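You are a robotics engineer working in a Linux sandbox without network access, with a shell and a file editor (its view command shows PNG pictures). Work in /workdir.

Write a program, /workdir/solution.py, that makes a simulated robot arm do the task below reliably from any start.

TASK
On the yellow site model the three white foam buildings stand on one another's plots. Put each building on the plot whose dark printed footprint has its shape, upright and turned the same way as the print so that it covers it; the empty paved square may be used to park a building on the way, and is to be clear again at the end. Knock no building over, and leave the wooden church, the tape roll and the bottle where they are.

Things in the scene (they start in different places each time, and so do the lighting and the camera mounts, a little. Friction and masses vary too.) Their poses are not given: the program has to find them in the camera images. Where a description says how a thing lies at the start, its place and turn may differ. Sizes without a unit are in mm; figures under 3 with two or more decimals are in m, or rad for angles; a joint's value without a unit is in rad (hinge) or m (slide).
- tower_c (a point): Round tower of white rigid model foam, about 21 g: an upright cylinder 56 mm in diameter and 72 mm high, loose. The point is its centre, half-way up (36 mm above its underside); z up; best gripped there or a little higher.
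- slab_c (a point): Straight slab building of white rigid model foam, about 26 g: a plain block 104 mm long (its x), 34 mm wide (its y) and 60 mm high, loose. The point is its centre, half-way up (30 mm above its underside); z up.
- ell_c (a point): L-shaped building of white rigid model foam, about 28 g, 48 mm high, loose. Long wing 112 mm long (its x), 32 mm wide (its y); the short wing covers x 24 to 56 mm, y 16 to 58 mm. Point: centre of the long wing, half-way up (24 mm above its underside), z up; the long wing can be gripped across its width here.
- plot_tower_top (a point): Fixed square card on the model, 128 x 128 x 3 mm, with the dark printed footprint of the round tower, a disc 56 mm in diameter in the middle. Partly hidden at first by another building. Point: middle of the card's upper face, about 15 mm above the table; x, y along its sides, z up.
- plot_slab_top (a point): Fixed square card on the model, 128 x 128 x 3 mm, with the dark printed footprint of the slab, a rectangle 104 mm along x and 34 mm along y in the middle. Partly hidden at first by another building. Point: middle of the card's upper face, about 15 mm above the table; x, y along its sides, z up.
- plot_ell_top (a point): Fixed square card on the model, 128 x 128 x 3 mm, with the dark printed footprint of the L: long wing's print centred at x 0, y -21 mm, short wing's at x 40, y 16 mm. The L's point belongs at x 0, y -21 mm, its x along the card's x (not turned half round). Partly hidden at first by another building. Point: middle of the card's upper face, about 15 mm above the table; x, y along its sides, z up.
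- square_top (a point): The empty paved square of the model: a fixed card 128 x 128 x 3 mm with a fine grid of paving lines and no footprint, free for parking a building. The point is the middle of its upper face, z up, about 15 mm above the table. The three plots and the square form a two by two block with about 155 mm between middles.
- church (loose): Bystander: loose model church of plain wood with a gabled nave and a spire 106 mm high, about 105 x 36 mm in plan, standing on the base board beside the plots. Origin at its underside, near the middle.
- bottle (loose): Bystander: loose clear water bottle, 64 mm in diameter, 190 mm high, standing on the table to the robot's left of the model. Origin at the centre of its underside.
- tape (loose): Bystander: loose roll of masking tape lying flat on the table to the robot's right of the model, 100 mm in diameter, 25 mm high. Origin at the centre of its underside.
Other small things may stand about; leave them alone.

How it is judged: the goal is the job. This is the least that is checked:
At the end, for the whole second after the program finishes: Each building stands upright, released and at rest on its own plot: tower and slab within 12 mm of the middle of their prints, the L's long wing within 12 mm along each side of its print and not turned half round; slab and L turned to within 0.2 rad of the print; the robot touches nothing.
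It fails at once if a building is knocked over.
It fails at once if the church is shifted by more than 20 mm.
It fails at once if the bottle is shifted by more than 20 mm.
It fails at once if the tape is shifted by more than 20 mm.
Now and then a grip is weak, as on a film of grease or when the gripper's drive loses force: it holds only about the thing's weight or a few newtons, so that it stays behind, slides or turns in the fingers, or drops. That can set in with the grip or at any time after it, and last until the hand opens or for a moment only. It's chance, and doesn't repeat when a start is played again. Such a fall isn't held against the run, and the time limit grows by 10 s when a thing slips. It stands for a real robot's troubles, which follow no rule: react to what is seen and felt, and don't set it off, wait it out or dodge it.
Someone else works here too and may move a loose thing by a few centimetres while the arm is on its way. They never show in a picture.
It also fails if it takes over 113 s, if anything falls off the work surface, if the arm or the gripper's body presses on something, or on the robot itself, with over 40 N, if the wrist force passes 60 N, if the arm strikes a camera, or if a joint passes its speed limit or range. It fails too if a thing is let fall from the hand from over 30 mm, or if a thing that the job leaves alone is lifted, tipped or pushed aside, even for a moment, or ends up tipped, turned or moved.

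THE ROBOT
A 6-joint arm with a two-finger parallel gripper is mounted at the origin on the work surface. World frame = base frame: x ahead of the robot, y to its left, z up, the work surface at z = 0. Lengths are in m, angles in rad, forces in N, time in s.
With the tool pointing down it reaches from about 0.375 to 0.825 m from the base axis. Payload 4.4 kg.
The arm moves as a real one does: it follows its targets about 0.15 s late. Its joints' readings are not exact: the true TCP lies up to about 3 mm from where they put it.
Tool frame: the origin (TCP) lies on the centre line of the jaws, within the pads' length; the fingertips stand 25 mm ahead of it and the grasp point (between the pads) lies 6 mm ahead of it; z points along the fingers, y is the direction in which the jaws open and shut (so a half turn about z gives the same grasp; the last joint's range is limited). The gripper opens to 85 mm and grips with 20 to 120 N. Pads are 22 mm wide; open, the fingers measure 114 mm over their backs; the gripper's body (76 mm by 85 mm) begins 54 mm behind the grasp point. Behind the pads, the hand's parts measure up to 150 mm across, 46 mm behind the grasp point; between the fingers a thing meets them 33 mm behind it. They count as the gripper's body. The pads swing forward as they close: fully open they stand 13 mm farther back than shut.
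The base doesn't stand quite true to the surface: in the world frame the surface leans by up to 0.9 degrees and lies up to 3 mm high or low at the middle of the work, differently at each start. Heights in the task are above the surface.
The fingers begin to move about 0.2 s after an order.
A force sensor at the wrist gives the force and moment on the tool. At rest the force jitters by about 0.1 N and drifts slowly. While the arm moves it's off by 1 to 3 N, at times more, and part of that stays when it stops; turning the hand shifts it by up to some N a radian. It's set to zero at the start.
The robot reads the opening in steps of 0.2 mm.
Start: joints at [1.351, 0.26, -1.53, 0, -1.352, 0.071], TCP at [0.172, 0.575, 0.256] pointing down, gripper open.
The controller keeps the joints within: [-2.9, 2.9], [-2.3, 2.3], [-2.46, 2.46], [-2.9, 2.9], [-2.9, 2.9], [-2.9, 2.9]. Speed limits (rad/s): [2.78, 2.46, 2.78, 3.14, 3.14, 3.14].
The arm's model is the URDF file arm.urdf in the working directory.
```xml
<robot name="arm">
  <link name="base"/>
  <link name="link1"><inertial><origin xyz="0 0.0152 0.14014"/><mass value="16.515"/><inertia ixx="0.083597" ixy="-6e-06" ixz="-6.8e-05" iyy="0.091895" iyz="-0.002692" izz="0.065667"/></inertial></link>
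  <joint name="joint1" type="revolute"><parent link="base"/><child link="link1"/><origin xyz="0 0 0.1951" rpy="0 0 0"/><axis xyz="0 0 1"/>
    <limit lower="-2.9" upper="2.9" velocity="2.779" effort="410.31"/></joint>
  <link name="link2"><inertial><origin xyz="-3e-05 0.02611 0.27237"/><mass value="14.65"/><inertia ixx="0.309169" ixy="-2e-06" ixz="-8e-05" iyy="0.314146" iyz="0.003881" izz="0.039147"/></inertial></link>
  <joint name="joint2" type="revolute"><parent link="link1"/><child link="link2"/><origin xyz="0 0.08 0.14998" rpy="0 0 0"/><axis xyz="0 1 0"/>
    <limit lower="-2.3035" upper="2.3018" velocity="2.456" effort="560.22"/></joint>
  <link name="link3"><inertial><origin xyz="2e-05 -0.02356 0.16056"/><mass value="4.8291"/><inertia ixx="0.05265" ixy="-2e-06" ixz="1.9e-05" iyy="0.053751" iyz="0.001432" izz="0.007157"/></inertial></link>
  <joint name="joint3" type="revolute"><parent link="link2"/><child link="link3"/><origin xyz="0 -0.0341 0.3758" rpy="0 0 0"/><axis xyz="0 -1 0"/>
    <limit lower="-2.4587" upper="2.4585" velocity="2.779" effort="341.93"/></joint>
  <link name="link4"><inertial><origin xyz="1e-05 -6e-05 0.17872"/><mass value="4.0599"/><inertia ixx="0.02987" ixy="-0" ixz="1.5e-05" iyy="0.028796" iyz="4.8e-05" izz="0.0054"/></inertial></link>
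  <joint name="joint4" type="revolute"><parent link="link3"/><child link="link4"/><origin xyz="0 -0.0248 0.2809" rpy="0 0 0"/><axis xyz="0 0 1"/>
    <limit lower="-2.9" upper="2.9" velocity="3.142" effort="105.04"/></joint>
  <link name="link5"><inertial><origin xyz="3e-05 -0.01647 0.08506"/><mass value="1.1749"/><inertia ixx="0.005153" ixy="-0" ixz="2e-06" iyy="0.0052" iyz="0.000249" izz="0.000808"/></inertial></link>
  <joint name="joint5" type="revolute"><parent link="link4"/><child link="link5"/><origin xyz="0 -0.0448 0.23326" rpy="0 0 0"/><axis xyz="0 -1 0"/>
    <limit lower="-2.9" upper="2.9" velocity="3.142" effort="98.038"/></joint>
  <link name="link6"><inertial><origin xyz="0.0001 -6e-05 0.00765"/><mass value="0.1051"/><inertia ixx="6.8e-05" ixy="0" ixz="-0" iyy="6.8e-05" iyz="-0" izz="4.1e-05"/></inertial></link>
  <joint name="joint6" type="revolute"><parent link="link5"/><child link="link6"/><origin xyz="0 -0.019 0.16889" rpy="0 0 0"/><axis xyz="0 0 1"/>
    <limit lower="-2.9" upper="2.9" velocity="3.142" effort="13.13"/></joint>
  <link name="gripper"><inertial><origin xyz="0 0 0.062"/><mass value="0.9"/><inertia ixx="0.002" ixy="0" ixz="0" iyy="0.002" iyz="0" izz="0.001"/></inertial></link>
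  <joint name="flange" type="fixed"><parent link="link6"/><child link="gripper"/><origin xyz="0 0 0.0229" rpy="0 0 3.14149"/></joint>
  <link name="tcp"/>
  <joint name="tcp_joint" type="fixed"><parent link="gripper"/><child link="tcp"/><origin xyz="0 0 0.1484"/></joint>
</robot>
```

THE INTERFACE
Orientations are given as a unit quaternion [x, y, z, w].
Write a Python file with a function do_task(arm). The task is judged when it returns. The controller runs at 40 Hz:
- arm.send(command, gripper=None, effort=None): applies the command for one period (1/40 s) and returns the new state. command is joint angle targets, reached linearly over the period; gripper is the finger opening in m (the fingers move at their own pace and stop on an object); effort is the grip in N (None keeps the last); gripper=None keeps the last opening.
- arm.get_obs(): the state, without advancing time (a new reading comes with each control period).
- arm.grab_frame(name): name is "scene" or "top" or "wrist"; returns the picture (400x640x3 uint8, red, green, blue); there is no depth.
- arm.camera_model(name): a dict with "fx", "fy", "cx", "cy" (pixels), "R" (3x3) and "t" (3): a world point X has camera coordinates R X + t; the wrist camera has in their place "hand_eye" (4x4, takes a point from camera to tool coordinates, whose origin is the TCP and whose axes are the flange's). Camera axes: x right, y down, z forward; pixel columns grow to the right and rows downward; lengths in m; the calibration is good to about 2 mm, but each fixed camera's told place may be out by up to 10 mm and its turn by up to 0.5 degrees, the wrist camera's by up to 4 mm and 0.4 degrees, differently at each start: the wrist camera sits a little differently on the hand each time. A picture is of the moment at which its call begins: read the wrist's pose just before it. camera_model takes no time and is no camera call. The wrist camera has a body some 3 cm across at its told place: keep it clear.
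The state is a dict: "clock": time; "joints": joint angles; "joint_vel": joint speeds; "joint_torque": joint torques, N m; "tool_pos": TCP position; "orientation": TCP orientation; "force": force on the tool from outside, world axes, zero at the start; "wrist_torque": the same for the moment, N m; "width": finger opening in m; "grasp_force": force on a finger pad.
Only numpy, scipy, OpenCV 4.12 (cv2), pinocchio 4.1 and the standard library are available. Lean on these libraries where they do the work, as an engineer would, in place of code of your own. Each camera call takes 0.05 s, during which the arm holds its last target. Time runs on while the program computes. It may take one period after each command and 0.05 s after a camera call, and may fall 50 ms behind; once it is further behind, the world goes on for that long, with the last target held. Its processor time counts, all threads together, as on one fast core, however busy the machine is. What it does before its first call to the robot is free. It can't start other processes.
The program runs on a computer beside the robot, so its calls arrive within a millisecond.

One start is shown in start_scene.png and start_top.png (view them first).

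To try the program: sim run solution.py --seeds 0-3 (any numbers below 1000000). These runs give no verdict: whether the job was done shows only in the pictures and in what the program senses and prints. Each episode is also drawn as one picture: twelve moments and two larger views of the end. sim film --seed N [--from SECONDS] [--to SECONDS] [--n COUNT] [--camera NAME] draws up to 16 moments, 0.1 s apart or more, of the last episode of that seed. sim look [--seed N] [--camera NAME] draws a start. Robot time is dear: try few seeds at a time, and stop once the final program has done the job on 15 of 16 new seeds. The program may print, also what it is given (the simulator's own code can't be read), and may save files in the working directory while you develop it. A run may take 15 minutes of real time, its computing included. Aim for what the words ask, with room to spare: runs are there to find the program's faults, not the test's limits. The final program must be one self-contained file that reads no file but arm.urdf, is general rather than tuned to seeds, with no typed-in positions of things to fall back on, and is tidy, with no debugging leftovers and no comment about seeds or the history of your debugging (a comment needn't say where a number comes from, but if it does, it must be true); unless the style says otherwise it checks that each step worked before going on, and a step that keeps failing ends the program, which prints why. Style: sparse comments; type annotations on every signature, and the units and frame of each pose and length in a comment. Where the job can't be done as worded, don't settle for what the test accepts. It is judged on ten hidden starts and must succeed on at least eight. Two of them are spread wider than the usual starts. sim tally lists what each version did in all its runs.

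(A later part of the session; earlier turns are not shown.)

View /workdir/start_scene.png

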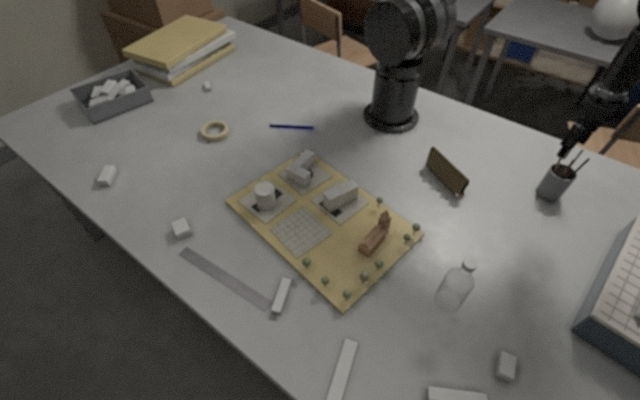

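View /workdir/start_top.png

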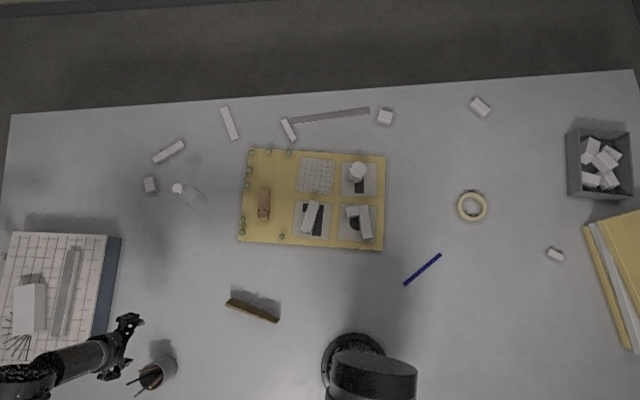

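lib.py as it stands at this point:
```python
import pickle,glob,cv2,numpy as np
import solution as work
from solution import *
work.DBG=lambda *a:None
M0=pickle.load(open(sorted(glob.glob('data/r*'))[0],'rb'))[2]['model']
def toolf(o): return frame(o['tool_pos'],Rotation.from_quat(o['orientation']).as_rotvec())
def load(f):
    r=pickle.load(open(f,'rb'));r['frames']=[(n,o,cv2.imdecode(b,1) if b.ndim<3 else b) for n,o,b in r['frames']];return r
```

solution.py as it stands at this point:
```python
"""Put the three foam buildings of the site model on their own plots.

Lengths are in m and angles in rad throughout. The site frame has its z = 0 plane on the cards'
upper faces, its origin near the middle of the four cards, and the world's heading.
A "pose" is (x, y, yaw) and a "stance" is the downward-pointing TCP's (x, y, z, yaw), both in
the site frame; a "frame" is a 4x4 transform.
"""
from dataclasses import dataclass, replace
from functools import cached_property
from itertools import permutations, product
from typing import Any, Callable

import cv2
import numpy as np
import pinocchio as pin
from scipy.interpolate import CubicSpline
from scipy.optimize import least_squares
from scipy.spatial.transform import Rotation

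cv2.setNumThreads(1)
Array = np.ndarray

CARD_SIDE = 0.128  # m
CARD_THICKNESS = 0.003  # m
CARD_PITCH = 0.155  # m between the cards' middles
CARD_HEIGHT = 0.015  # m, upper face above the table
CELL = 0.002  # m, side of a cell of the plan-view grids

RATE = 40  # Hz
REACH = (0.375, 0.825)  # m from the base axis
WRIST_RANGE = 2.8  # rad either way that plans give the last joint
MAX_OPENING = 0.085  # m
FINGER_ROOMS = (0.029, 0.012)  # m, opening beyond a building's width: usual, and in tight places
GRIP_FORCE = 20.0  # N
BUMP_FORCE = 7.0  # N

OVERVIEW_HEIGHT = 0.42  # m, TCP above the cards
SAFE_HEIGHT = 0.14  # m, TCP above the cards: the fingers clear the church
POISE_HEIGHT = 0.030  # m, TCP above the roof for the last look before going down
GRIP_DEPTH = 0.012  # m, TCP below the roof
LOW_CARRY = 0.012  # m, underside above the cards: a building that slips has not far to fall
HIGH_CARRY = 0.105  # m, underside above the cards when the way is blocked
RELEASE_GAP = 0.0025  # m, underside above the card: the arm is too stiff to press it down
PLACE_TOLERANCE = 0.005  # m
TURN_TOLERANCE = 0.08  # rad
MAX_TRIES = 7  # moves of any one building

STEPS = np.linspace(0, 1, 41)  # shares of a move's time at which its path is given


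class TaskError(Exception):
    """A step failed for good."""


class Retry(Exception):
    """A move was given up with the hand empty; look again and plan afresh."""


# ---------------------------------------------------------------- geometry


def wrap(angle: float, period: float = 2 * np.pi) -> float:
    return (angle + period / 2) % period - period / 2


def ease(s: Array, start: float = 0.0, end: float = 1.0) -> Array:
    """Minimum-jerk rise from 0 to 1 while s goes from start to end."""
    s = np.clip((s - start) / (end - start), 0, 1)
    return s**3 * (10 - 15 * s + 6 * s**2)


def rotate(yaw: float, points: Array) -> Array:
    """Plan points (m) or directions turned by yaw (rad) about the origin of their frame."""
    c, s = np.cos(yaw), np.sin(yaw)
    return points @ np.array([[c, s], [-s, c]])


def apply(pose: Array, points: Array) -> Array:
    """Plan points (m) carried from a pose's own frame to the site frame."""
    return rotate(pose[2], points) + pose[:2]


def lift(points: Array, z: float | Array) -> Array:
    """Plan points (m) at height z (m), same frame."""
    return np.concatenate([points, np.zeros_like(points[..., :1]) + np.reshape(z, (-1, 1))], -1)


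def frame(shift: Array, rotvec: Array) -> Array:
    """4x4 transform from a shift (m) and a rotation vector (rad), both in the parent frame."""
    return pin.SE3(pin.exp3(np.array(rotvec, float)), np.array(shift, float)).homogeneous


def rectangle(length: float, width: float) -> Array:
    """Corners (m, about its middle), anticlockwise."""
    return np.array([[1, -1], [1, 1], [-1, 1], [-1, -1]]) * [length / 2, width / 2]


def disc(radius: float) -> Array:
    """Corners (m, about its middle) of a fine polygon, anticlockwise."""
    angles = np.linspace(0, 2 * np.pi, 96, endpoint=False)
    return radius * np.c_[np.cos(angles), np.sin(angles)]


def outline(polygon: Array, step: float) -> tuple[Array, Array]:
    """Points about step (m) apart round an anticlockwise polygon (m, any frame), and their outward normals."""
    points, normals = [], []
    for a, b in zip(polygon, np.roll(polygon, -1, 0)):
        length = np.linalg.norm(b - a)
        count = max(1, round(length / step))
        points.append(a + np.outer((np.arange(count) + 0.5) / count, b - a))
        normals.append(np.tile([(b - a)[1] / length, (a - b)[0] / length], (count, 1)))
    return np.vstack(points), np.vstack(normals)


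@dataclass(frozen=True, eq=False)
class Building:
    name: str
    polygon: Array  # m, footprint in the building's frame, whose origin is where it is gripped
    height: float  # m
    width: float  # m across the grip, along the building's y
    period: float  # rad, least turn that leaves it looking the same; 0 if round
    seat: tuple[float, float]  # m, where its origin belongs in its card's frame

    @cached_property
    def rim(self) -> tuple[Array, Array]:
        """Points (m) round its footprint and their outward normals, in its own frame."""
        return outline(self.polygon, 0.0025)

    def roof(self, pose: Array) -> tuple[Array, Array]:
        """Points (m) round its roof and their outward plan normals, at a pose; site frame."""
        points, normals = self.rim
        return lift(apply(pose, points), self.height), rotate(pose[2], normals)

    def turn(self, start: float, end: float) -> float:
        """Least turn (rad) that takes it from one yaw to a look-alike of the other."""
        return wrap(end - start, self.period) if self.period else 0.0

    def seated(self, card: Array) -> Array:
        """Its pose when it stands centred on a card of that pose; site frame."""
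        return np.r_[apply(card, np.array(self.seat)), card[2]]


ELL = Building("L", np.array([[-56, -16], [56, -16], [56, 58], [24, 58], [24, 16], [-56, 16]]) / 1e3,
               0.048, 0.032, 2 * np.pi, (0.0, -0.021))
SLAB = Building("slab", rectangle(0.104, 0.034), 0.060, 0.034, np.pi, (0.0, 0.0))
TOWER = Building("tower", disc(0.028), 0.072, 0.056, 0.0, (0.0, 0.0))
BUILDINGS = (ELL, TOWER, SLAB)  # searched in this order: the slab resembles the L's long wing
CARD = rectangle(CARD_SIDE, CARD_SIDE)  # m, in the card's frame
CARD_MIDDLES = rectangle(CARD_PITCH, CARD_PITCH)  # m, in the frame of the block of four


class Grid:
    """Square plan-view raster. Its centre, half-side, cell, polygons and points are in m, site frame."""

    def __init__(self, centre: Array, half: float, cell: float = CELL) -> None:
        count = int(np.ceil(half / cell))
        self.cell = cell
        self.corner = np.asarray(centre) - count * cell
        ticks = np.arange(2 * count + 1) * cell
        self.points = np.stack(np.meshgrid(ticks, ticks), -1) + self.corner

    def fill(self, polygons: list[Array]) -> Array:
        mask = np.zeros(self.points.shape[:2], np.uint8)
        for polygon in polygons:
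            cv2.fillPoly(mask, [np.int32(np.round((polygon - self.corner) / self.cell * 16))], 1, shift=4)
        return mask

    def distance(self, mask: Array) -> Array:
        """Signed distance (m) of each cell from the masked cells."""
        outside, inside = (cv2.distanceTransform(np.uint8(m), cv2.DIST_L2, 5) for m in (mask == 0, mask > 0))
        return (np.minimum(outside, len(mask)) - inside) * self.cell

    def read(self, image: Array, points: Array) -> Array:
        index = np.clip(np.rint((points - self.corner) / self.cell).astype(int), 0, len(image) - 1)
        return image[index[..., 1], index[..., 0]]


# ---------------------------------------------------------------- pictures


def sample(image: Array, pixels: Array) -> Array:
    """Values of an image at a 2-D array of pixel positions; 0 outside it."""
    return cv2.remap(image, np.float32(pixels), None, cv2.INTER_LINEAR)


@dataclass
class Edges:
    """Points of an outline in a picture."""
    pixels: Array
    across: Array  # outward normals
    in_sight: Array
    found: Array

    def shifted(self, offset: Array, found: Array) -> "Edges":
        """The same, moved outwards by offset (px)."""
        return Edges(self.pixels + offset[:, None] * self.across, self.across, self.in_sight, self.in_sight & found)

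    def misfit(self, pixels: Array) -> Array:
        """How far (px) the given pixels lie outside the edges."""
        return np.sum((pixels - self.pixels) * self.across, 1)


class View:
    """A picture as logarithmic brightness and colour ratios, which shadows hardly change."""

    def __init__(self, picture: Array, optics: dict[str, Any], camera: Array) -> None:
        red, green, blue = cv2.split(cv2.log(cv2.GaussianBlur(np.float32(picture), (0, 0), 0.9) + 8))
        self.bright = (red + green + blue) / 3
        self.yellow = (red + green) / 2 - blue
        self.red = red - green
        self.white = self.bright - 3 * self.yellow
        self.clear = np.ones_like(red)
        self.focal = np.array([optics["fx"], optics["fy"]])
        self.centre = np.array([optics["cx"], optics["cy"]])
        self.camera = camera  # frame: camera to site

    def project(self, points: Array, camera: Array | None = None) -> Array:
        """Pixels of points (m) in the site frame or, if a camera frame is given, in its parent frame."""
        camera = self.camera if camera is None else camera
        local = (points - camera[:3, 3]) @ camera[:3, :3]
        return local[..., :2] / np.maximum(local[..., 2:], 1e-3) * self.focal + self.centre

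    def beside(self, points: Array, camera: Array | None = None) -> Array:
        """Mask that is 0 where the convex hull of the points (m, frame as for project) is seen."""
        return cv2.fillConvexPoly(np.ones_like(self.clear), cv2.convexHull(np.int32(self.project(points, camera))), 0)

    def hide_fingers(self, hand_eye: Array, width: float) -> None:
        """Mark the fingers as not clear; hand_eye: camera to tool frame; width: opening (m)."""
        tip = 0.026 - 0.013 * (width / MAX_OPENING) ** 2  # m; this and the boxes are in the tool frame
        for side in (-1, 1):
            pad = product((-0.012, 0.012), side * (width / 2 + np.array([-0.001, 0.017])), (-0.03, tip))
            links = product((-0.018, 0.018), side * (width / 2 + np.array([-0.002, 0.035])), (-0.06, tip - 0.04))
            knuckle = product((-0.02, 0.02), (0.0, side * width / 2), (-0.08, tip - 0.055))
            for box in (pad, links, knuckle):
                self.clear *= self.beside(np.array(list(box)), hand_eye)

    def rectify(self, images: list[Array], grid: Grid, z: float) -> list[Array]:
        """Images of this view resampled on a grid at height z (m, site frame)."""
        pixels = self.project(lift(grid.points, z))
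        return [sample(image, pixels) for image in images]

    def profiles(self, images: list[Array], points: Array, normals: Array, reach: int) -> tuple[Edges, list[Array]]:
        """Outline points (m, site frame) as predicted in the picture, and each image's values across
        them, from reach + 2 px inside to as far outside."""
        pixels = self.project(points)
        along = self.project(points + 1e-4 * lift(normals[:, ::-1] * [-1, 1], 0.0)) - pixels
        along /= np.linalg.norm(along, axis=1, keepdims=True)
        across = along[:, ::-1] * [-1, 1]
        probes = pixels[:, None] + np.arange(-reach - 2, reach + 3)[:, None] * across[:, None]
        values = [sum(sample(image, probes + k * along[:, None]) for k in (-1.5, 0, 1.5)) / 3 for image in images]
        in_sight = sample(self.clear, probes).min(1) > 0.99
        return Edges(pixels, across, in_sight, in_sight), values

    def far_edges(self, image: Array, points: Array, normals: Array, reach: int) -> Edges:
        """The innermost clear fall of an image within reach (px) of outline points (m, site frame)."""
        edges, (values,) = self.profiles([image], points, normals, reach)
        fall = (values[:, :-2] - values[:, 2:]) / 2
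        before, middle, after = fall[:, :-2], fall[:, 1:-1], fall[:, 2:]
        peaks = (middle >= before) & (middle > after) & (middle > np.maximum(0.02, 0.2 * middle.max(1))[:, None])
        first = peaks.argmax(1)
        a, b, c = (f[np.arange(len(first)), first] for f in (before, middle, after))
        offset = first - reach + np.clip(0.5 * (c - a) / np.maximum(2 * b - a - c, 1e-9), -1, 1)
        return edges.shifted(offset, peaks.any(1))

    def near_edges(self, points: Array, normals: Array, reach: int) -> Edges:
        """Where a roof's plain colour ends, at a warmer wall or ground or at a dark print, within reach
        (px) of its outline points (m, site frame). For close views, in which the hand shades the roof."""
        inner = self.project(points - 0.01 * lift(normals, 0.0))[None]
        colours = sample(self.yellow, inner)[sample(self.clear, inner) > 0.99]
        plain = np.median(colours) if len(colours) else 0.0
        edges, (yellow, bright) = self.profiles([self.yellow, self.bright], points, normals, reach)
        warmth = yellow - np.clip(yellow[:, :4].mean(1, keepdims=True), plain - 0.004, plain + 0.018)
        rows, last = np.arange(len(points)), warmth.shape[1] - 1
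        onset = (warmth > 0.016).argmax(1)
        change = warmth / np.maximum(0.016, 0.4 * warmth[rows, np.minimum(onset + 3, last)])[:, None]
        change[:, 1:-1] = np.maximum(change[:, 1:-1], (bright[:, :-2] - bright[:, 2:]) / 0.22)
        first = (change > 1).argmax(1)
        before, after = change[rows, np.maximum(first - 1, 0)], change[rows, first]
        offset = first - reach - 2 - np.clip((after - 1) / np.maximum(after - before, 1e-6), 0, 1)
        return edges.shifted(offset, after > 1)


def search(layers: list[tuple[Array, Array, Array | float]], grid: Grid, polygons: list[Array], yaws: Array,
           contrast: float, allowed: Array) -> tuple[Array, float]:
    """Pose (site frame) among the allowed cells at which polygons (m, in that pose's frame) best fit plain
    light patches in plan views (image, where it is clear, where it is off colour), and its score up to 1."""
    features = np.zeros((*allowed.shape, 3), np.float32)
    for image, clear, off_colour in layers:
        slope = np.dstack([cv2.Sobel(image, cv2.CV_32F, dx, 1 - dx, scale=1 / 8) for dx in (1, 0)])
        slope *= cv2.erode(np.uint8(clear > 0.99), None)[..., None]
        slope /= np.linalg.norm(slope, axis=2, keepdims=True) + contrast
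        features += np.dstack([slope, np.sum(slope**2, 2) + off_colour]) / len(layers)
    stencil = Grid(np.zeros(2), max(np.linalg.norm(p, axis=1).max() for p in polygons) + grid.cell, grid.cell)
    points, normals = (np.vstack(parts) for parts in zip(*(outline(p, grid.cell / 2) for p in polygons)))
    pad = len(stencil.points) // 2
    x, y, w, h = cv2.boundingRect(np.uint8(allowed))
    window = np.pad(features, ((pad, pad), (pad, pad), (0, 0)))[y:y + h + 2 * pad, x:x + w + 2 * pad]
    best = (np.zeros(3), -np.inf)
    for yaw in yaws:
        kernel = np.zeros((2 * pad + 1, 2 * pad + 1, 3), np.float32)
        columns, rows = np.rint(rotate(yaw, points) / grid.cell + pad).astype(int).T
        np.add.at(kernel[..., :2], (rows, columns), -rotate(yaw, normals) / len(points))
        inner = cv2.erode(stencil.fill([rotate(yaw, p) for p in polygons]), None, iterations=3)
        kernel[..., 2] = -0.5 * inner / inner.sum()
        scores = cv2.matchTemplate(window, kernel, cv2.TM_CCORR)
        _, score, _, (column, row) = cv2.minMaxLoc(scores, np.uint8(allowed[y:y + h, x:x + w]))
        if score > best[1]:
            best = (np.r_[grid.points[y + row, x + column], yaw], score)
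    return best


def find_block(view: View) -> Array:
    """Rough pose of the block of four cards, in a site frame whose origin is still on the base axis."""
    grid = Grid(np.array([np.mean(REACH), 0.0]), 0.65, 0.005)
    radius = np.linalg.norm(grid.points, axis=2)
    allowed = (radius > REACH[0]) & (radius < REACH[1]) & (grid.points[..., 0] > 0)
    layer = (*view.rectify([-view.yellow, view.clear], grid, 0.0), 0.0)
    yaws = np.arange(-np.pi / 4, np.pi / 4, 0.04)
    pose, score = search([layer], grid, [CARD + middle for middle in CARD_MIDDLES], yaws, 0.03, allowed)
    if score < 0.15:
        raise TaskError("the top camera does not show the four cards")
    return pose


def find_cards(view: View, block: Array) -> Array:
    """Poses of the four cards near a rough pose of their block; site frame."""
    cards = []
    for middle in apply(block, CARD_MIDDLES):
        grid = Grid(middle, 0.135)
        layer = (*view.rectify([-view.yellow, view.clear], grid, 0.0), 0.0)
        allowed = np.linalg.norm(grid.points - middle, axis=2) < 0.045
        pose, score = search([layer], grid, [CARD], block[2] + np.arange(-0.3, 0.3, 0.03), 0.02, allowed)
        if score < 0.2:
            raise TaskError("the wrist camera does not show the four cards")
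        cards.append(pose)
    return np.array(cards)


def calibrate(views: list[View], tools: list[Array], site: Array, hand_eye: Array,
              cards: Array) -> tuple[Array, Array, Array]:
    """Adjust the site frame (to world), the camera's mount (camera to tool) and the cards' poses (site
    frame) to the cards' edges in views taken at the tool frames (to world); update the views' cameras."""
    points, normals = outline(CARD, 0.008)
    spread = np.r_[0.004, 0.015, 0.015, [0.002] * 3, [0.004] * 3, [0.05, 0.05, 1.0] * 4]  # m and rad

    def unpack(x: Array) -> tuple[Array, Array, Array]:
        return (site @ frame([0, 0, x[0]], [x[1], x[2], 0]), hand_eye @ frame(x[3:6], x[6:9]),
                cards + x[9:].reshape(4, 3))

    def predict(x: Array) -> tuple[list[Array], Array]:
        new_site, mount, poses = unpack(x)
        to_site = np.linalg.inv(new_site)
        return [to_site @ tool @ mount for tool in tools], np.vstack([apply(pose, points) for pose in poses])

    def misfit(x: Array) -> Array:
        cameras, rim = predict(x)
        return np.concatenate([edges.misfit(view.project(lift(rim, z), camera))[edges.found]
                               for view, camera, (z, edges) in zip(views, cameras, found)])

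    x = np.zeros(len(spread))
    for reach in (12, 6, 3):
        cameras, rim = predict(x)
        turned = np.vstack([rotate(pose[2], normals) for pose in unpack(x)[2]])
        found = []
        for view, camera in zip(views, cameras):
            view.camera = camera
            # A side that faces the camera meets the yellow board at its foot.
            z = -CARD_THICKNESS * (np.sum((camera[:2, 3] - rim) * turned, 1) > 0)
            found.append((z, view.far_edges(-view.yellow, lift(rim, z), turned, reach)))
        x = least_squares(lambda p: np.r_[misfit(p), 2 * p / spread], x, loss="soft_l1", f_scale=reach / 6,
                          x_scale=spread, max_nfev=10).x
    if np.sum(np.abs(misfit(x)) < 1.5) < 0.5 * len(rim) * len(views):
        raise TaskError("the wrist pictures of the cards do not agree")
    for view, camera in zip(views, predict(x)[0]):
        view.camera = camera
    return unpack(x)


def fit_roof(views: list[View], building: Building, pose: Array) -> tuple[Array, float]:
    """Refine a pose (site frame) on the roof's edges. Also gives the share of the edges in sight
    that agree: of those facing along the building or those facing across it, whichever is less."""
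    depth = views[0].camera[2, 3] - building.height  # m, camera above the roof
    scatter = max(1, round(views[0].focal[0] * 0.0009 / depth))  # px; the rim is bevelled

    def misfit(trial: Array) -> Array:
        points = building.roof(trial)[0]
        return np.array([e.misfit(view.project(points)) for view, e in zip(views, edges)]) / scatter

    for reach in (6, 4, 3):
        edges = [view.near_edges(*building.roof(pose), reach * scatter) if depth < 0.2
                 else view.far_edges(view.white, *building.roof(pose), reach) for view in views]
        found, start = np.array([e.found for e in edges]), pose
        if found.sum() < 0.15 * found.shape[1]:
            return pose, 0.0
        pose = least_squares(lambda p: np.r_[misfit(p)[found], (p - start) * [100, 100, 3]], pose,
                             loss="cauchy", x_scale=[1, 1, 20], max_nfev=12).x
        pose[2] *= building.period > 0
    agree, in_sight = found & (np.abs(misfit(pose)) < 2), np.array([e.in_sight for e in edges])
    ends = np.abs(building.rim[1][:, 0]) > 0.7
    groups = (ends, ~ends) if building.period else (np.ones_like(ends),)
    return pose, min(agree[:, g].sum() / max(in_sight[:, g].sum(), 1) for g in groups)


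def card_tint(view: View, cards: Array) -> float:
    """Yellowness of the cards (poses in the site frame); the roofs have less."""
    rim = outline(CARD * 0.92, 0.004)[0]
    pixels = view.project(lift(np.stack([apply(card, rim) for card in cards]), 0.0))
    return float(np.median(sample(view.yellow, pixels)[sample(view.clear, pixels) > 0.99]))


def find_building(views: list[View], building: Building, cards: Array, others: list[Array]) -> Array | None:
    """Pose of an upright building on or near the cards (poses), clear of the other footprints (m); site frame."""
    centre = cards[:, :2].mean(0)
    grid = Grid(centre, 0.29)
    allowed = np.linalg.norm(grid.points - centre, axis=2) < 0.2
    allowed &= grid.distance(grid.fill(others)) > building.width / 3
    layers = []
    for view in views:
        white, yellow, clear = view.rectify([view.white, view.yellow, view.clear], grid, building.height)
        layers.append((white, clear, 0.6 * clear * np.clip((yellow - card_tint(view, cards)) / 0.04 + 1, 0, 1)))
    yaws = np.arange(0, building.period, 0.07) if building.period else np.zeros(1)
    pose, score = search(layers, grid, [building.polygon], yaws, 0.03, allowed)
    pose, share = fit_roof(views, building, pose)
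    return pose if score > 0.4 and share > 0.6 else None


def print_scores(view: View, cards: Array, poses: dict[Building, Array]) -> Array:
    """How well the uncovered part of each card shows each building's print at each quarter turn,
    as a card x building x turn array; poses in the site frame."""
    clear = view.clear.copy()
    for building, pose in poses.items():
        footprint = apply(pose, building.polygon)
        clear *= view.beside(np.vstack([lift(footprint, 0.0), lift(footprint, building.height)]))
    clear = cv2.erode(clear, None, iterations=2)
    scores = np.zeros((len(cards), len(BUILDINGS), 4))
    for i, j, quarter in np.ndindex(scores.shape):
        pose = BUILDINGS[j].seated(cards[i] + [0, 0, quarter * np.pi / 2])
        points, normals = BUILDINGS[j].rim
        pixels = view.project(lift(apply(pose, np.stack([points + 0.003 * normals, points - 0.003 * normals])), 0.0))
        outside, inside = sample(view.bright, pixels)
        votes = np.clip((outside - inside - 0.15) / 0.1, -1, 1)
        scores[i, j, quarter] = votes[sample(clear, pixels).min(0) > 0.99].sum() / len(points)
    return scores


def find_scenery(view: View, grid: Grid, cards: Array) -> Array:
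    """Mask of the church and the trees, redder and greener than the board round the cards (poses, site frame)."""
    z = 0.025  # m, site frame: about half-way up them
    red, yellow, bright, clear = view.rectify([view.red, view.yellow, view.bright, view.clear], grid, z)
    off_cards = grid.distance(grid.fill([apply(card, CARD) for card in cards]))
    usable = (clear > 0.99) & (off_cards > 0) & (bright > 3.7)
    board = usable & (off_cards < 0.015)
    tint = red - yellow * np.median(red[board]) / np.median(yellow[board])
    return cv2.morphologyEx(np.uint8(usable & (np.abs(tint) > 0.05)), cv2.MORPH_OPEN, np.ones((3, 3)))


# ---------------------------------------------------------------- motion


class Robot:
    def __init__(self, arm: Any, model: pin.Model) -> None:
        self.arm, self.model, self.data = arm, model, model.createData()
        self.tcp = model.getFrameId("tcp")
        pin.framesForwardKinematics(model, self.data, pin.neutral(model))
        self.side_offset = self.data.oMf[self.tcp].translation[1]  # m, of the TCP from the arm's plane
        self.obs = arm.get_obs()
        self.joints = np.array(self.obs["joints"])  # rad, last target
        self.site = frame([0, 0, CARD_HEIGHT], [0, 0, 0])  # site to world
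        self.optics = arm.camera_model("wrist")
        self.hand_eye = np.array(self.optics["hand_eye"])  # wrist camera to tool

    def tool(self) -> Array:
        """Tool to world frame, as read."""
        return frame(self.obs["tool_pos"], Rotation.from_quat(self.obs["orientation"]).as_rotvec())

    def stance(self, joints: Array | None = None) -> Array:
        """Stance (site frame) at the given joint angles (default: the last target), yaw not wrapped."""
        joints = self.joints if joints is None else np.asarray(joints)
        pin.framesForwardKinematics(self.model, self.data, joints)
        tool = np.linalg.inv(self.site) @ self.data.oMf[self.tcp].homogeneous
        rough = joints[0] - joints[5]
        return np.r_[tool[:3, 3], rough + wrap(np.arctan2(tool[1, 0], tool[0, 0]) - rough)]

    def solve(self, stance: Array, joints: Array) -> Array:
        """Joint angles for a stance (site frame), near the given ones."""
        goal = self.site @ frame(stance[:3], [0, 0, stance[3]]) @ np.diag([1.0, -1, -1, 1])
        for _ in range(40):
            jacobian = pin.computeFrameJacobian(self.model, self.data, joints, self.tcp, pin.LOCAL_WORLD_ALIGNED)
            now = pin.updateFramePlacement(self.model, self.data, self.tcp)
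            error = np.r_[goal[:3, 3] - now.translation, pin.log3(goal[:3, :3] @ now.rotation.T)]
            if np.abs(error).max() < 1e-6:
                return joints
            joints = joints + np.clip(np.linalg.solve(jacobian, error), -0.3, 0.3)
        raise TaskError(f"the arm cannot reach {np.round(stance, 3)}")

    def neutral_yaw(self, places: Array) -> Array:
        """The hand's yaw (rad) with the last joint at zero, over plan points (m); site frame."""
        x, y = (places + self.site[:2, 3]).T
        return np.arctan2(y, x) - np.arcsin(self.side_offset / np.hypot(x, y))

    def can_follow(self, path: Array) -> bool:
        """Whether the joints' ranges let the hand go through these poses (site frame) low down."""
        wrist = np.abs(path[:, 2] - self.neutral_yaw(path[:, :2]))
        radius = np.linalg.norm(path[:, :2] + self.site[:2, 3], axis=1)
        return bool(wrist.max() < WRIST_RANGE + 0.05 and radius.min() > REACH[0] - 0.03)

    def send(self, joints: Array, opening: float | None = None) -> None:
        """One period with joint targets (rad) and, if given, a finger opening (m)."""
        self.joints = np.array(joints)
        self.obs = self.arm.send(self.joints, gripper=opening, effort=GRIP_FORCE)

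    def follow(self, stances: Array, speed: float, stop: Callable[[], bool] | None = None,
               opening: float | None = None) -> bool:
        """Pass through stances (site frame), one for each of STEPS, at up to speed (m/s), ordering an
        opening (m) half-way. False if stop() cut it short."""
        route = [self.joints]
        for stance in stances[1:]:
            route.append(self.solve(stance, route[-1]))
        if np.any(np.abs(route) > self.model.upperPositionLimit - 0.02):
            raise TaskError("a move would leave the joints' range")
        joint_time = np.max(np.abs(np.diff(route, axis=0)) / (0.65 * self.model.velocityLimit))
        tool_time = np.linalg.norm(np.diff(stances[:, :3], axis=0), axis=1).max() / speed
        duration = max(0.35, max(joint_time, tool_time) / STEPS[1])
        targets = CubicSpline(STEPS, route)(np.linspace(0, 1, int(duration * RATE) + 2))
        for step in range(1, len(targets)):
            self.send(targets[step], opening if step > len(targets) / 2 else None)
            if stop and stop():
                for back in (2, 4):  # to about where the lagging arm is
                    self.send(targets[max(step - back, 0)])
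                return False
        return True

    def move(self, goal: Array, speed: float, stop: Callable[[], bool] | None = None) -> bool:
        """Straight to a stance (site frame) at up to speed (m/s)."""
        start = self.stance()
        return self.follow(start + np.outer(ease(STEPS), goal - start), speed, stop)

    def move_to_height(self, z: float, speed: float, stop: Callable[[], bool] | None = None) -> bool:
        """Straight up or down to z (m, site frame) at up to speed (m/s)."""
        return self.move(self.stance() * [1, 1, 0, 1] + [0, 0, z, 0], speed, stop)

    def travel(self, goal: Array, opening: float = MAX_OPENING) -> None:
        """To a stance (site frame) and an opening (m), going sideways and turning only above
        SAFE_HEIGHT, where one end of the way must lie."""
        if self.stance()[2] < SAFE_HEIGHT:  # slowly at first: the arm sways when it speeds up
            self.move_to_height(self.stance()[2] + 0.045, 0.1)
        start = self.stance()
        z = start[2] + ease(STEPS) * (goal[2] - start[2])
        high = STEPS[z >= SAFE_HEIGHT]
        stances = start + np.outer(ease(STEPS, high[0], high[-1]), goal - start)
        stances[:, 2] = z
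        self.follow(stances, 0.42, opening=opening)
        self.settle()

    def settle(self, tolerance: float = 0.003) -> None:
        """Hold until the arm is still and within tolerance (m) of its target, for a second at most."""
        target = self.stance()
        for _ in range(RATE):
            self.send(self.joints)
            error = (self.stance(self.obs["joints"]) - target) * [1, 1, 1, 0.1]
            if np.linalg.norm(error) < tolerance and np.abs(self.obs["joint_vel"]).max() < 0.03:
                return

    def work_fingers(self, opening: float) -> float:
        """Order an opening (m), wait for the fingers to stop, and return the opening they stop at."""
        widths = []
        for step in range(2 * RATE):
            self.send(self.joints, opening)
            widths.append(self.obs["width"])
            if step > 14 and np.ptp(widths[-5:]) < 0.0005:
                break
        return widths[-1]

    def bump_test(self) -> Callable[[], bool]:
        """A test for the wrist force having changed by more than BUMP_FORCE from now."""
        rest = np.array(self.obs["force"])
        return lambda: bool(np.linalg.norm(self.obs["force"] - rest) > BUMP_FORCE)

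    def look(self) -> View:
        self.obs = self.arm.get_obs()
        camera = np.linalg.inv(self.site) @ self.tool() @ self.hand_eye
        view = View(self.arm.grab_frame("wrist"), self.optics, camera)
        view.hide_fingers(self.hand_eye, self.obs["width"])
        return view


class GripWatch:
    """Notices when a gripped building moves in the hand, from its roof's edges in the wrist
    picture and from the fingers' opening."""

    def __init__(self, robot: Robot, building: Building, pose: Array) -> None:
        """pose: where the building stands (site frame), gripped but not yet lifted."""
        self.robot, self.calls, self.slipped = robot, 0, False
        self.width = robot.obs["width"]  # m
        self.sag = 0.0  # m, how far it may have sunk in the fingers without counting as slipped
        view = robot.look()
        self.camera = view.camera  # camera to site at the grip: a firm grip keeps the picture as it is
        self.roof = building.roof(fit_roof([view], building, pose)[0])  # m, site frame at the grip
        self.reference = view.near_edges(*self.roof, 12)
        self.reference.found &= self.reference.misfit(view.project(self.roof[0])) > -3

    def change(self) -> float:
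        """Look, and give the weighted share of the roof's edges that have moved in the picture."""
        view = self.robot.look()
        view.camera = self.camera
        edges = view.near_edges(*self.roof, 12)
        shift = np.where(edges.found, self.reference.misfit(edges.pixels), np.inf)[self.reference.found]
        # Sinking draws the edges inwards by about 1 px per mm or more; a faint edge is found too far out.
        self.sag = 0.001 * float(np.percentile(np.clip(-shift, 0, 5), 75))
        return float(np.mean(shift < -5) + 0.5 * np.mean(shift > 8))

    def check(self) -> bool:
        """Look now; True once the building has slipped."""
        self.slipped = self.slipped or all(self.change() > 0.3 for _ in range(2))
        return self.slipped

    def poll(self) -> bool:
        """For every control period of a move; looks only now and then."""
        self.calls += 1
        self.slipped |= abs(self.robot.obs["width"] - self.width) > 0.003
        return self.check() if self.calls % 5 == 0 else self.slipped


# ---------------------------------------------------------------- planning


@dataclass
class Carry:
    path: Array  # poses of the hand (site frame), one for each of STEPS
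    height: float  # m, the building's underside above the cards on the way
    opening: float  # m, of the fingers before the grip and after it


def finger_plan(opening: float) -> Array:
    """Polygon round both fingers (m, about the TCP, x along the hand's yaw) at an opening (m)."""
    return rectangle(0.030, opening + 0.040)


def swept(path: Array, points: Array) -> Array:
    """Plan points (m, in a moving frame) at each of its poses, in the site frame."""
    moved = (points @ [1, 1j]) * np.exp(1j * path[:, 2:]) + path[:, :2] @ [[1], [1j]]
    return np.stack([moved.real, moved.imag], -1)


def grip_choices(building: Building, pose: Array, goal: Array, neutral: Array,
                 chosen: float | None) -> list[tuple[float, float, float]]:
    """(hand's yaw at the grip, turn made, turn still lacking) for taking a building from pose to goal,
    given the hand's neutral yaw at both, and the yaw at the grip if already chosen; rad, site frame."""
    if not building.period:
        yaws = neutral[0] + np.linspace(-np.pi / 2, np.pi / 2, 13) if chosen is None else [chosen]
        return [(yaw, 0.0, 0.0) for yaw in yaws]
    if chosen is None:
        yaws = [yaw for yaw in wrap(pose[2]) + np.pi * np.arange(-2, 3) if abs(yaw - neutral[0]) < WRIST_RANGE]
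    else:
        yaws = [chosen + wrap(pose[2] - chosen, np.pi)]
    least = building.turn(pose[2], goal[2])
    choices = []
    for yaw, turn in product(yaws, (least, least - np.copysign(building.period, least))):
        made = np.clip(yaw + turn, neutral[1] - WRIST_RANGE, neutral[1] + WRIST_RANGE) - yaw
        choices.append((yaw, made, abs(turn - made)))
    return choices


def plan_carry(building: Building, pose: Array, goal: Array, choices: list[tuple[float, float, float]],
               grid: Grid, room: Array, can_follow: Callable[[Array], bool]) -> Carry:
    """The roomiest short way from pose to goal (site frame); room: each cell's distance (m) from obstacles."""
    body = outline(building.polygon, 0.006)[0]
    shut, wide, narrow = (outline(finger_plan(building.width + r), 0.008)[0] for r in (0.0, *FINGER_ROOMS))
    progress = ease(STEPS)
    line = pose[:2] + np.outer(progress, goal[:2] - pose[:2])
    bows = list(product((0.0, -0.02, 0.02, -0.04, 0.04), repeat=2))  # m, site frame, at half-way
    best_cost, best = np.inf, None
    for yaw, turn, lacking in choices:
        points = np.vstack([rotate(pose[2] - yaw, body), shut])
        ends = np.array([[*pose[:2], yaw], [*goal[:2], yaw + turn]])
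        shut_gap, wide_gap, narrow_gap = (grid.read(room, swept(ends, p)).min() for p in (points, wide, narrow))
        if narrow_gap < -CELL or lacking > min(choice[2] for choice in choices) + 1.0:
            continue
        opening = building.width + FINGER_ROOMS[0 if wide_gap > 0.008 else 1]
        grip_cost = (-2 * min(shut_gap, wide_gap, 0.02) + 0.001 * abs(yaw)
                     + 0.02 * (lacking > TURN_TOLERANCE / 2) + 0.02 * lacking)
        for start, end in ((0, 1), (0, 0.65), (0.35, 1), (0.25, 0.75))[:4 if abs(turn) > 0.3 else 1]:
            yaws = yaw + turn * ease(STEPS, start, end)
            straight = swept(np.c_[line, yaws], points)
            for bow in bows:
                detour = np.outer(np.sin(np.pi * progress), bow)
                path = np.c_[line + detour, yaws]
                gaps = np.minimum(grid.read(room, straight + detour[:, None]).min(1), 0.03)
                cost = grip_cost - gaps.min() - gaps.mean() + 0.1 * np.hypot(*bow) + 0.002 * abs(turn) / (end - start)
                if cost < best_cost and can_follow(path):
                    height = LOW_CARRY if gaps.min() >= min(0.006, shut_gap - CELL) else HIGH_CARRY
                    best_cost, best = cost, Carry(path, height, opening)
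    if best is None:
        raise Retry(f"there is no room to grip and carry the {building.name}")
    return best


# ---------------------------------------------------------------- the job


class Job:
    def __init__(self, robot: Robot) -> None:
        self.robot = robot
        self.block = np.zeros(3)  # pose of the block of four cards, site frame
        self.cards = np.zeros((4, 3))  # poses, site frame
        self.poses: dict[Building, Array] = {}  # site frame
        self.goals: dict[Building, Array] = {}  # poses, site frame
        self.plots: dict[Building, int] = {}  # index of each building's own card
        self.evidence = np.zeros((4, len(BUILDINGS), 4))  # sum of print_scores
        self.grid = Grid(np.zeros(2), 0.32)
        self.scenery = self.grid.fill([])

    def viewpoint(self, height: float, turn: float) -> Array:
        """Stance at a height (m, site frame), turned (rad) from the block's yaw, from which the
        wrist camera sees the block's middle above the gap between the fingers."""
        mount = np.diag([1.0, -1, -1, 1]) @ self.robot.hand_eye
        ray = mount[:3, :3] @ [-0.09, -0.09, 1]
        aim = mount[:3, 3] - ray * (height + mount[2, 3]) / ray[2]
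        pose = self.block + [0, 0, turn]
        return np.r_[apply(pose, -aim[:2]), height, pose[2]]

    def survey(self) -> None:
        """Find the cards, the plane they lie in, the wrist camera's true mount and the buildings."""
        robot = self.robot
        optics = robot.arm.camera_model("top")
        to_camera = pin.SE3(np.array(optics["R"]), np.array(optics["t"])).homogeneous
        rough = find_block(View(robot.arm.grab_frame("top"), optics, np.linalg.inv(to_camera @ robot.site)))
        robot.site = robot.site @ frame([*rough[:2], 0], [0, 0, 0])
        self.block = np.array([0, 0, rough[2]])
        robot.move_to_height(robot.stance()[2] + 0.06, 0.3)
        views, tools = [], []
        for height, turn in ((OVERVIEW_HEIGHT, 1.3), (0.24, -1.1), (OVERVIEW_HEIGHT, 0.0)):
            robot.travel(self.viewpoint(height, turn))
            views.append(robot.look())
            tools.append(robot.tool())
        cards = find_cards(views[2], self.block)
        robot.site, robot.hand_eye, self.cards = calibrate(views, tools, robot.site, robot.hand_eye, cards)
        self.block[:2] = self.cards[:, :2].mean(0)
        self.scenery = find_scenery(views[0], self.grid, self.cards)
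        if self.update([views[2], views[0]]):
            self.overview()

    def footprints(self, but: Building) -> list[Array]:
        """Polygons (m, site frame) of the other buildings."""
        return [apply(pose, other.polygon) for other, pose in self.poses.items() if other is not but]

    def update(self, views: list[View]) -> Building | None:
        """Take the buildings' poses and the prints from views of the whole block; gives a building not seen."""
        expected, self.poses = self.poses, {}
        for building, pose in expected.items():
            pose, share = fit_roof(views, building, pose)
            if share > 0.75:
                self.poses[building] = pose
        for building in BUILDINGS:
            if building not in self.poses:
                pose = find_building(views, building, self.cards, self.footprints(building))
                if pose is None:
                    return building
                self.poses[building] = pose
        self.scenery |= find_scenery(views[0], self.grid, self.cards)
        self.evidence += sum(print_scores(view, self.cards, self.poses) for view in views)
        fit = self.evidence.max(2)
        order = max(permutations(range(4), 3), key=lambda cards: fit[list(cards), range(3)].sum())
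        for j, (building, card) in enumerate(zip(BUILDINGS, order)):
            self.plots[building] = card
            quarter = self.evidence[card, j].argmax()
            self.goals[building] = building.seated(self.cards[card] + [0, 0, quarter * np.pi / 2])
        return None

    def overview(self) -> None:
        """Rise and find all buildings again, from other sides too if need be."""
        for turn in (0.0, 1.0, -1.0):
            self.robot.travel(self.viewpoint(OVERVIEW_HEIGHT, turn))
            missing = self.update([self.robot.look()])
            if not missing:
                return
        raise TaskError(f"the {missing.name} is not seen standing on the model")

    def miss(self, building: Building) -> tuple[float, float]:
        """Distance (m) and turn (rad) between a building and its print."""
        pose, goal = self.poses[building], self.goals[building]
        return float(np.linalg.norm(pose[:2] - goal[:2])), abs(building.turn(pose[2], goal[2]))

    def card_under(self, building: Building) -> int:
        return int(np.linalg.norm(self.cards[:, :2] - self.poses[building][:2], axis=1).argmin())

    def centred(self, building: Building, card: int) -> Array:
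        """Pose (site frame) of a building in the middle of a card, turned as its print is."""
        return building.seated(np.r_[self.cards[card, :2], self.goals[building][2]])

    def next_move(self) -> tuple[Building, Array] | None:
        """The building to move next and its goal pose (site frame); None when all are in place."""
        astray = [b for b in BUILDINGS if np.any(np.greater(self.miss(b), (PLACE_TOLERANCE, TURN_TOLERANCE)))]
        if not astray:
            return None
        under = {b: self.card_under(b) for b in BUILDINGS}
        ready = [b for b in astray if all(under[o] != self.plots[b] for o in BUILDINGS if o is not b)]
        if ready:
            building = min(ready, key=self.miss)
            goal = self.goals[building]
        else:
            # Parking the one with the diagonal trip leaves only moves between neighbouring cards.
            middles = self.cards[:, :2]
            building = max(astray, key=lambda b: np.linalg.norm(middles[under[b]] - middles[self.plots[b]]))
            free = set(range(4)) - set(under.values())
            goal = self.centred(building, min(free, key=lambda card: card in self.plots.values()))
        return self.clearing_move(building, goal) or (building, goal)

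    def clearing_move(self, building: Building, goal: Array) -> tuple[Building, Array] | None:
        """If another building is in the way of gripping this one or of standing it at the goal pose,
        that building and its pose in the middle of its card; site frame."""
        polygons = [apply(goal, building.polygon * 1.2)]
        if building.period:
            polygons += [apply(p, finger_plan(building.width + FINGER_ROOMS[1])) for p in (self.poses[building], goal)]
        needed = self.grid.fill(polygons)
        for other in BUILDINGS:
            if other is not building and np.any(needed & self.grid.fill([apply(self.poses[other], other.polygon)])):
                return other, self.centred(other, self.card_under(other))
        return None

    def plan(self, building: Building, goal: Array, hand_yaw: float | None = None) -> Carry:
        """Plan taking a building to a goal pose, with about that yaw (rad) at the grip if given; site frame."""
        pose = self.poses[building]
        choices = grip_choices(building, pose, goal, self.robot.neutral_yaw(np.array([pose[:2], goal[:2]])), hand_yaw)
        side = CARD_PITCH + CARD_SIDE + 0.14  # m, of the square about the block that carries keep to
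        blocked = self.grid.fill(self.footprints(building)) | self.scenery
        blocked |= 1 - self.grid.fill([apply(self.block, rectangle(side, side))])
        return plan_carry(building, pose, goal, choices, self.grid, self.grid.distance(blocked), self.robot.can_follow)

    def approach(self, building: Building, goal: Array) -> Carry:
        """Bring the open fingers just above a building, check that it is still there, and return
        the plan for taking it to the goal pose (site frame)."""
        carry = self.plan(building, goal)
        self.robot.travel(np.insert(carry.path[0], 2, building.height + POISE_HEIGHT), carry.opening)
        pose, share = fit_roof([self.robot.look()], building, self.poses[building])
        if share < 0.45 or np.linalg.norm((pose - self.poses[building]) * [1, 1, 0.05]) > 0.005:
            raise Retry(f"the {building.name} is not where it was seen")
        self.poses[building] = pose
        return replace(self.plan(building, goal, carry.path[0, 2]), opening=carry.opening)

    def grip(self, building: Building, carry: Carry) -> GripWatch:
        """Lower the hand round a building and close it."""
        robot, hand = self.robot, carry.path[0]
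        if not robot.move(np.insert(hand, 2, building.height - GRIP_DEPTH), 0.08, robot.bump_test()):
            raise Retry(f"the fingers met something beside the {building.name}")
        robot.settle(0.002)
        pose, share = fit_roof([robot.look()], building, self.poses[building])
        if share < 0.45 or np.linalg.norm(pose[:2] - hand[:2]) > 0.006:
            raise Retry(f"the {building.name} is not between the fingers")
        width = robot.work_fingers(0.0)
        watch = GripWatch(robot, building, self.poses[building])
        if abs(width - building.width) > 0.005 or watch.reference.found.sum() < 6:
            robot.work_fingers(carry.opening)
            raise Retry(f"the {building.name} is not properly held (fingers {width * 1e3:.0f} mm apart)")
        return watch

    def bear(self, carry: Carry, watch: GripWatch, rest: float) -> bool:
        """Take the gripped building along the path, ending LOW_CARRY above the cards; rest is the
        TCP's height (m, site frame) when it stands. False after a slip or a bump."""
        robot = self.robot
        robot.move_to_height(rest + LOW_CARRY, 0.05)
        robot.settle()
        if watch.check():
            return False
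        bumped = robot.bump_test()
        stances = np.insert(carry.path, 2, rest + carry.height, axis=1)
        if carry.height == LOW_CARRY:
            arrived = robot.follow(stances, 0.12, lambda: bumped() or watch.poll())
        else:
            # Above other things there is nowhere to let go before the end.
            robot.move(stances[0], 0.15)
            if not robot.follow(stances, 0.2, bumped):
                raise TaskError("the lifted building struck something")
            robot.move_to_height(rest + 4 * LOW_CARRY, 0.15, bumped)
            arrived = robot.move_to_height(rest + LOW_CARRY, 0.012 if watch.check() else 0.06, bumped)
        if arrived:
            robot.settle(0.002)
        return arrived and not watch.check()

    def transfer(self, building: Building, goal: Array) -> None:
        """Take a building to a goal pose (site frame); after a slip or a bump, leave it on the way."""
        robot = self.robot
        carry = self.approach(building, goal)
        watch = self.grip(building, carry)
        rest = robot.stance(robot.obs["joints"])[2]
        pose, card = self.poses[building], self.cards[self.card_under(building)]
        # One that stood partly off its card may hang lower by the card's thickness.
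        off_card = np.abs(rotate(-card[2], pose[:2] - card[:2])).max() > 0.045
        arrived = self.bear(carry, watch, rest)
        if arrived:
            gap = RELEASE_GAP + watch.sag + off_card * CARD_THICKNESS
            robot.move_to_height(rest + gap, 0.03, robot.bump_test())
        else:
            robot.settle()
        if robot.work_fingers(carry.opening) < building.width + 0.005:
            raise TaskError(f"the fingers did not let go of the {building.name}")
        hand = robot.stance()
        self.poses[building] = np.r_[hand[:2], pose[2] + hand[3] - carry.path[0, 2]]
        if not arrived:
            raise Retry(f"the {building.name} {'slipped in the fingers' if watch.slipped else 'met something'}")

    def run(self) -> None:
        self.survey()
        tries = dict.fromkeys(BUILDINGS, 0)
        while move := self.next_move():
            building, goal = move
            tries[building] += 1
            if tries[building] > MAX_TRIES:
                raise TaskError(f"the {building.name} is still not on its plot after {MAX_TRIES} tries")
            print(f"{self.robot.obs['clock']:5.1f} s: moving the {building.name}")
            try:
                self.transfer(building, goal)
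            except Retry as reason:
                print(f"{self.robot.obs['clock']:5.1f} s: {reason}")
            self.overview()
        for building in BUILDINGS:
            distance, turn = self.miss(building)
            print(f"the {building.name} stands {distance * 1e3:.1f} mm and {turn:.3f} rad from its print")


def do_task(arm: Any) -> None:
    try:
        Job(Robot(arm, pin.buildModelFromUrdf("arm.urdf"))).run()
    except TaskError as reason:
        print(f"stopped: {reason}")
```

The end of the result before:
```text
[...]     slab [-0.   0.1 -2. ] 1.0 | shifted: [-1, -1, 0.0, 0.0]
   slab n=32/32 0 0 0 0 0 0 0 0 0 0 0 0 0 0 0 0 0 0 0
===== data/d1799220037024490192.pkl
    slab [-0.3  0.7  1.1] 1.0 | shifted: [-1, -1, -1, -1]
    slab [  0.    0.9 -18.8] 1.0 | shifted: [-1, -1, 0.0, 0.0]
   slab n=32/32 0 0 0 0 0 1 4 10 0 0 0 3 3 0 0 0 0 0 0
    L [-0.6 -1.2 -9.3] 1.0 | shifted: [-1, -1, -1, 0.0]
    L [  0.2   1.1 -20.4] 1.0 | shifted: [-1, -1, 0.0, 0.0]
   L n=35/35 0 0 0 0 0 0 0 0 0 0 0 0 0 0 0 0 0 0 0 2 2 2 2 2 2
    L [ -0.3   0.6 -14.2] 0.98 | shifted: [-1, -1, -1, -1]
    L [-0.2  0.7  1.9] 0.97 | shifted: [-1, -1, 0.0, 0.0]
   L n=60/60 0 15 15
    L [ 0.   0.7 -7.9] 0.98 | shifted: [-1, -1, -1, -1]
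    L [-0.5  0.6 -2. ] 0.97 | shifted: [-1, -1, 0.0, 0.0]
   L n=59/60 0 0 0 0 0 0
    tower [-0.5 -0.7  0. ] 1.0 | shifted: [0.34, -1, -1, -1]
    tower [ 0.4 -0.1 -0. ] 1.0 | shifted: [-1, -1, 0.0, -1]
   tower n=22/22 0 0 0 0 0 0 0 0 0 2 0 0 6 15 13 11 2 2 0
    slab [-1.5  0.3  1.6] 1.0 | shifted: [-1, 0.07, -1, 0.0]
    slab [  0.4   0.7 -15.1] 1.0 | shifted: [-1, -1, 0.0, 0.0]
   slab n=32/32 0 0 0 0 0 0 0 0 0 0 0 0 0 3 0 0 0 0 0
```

```bash
cd /workdir; python3 - <<'E'
s=open('solution.py').read()
def rep(a,b):
    global s
    assert s.count(a)==1,(s.count(a),a); s=s.replace(a,b)
rep('''        self.reference.found &= self.reference.misfit(view.project(self.roof[0])) > -3
''','''        standing, sunk = (self.reference.misfit(view.project(self.roof[0] - [0, 0, dz])) for dz in (0, 0.001))
        self.reference.found &= standing > -3
        self.gain = np.maximum(standing - sunk, 1.0)[self.reference.found]  # px inwards per mm of sinking, 1 at least
''')
rep('''        # Sinking draws the edges inwards by about 1 px per mm or more; a faint edge is found too far out.
        self.sag = 0.001 * float(np.percentile(np.clip(-shift, 0, 5), 75))
        return float(np.mean(shift < -5) + 0.5 * np.mean(shift > 8))
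''','''        self.sag = 0.001 * float(np.percentile(np.clip(-shift / self.gain, 0, 5), 75))
        # Outward shifts count less: a faint edge is missed or found too far out.
        return float(np.mean(shift < -np.maximum(5, 3 * self.gain)) + 0.5 * np.mean(shift > 8))
''')
open('solution.py','w').write(s)
E
python3 -c "import solution" && cat solution.py tail.py inject.py > dev.py && sim run dev.py --seeds 10,11
```

```text
seed 10: ran (66.66 s, 3.31 s of it while the program computed)
  peaks (forces smoothed over 0.04 s; joint_speed as a share of its limit): {'wrist_N': 13.26, 'joint_speed': 0.63}
  printed:
      7.5 s: moving the slab
       plan [ 0.246 -0.161] 0.012 0.063
       fit slab 0.21 [  -7.5      9.191 -315.686] 0.21
     10.5 s: the slab is not where it was seen
       fit slab 0.54 [   2.789   -3.61  -314.263] 0.5
     13.0 s: moving the slab
       plan [ 0.145 -0.161] 0.012 0.063
       plan [ 0.144 -0.161] 0.012 0.063
     25.7 s: moving the L
       plan [ 0.056 -0.068] 0.012 0.061
       fit L 0.2 [ -4.744   1.013 -99.211] 0.62
     27.4 s: the L is not where it was seen
       fit L 0.54 [  9.603   1.417 -18.324] 0.38
     29.9 s: moving the L
       plan [ 0.056 -0.068] 0.012 0.061
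       plan [ 0.057 -0.068] 0.012 0.061
     41.6 s: moving the tower
       plan [-0.07 -0.07] 0.012 0.085
       plan [-0.07 -0.07] 0.012 0.085
     52.8 s: moving the slab
       plan [-0.158 -0.161] 0.012 0.063
       plan [-0.167 -0.161] 0.012 0.063
    the L stands 1.0 mm and 0.009 rad from its print
    the tower stands 4.0 mm and 0.000 rad from its print
    the slab stands 0.3 mm and 0.009 rad from its print
    astray 
    data/d1799220998673142413.pkl
seed 11: ran (76.22 s, 2.79 s of it while the program computed)
  peaks (forces smoothed over 0.04 s; joint_speed as a share of its limit): {'wrist_N': 14.19, 'joint_speed': 0.64}
  printed:
      7.9 s: moving the tower
       plan [0.081 0.081] 0.012 0.085
       fit tower 0.22 [   3.118   -4.311 -100.   ] 0.35
     11.1 s: the tower is not where it was seen
       fit tower 0.54 [  -6.53     5.366 -100.   ] 0.17
     13.6 s: moving the tower
       plan [0.018 0.018] 0.012 0.085
       plan [0.018 0.018] 0.012 0.085
     26.1 s: moving the slab
       plan [-0.587 -0.189] 0.012 0.063
       fit slab 0.21 [-11.539 -10.539 447.858] 0.39
     27.8 s: the slab is not where it was seen
       fit slab 0.54 [-9.132 -1.136 12.419] 0.43
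     30.3 s: moving the slab
       plan [-0.587 -0.189] 0.012 0.063
       plan [-0.584 -0.189] 0.012 0.063
     41.7 s: moving the L
       plan [-0.567 -3.202] 0.012 0.061
       plan [-0.561 -3.202] 0.012 0.061
     46.4 s: the L slipped in the fingers
     48.9 s: moving the L
       plan [-0.561 -3.202] 0.012 0.061
       plan [-0.557 -3.202] 0.012 0.061
     62.8 s: moving the tower
       plan [-0.061 -0.061] 0.012 0.085
       plan [-0.061 -0.061] 0.012 0.085
    the L stands 1.1 mm and 0.075 rad from its print
    the tower stands 1.2 mm and 0.000 rad from its print
    the slab stands 2.5 mm and 0.006 rad from its print
    astray 51 51 18
    data/d1799221025884824431.pkl
seed 10 drawn, picture: /workdir/pics/film_20_10.png
seed 11 drawn, picture: /workdir/pics/film_20_11.png
2 run
```

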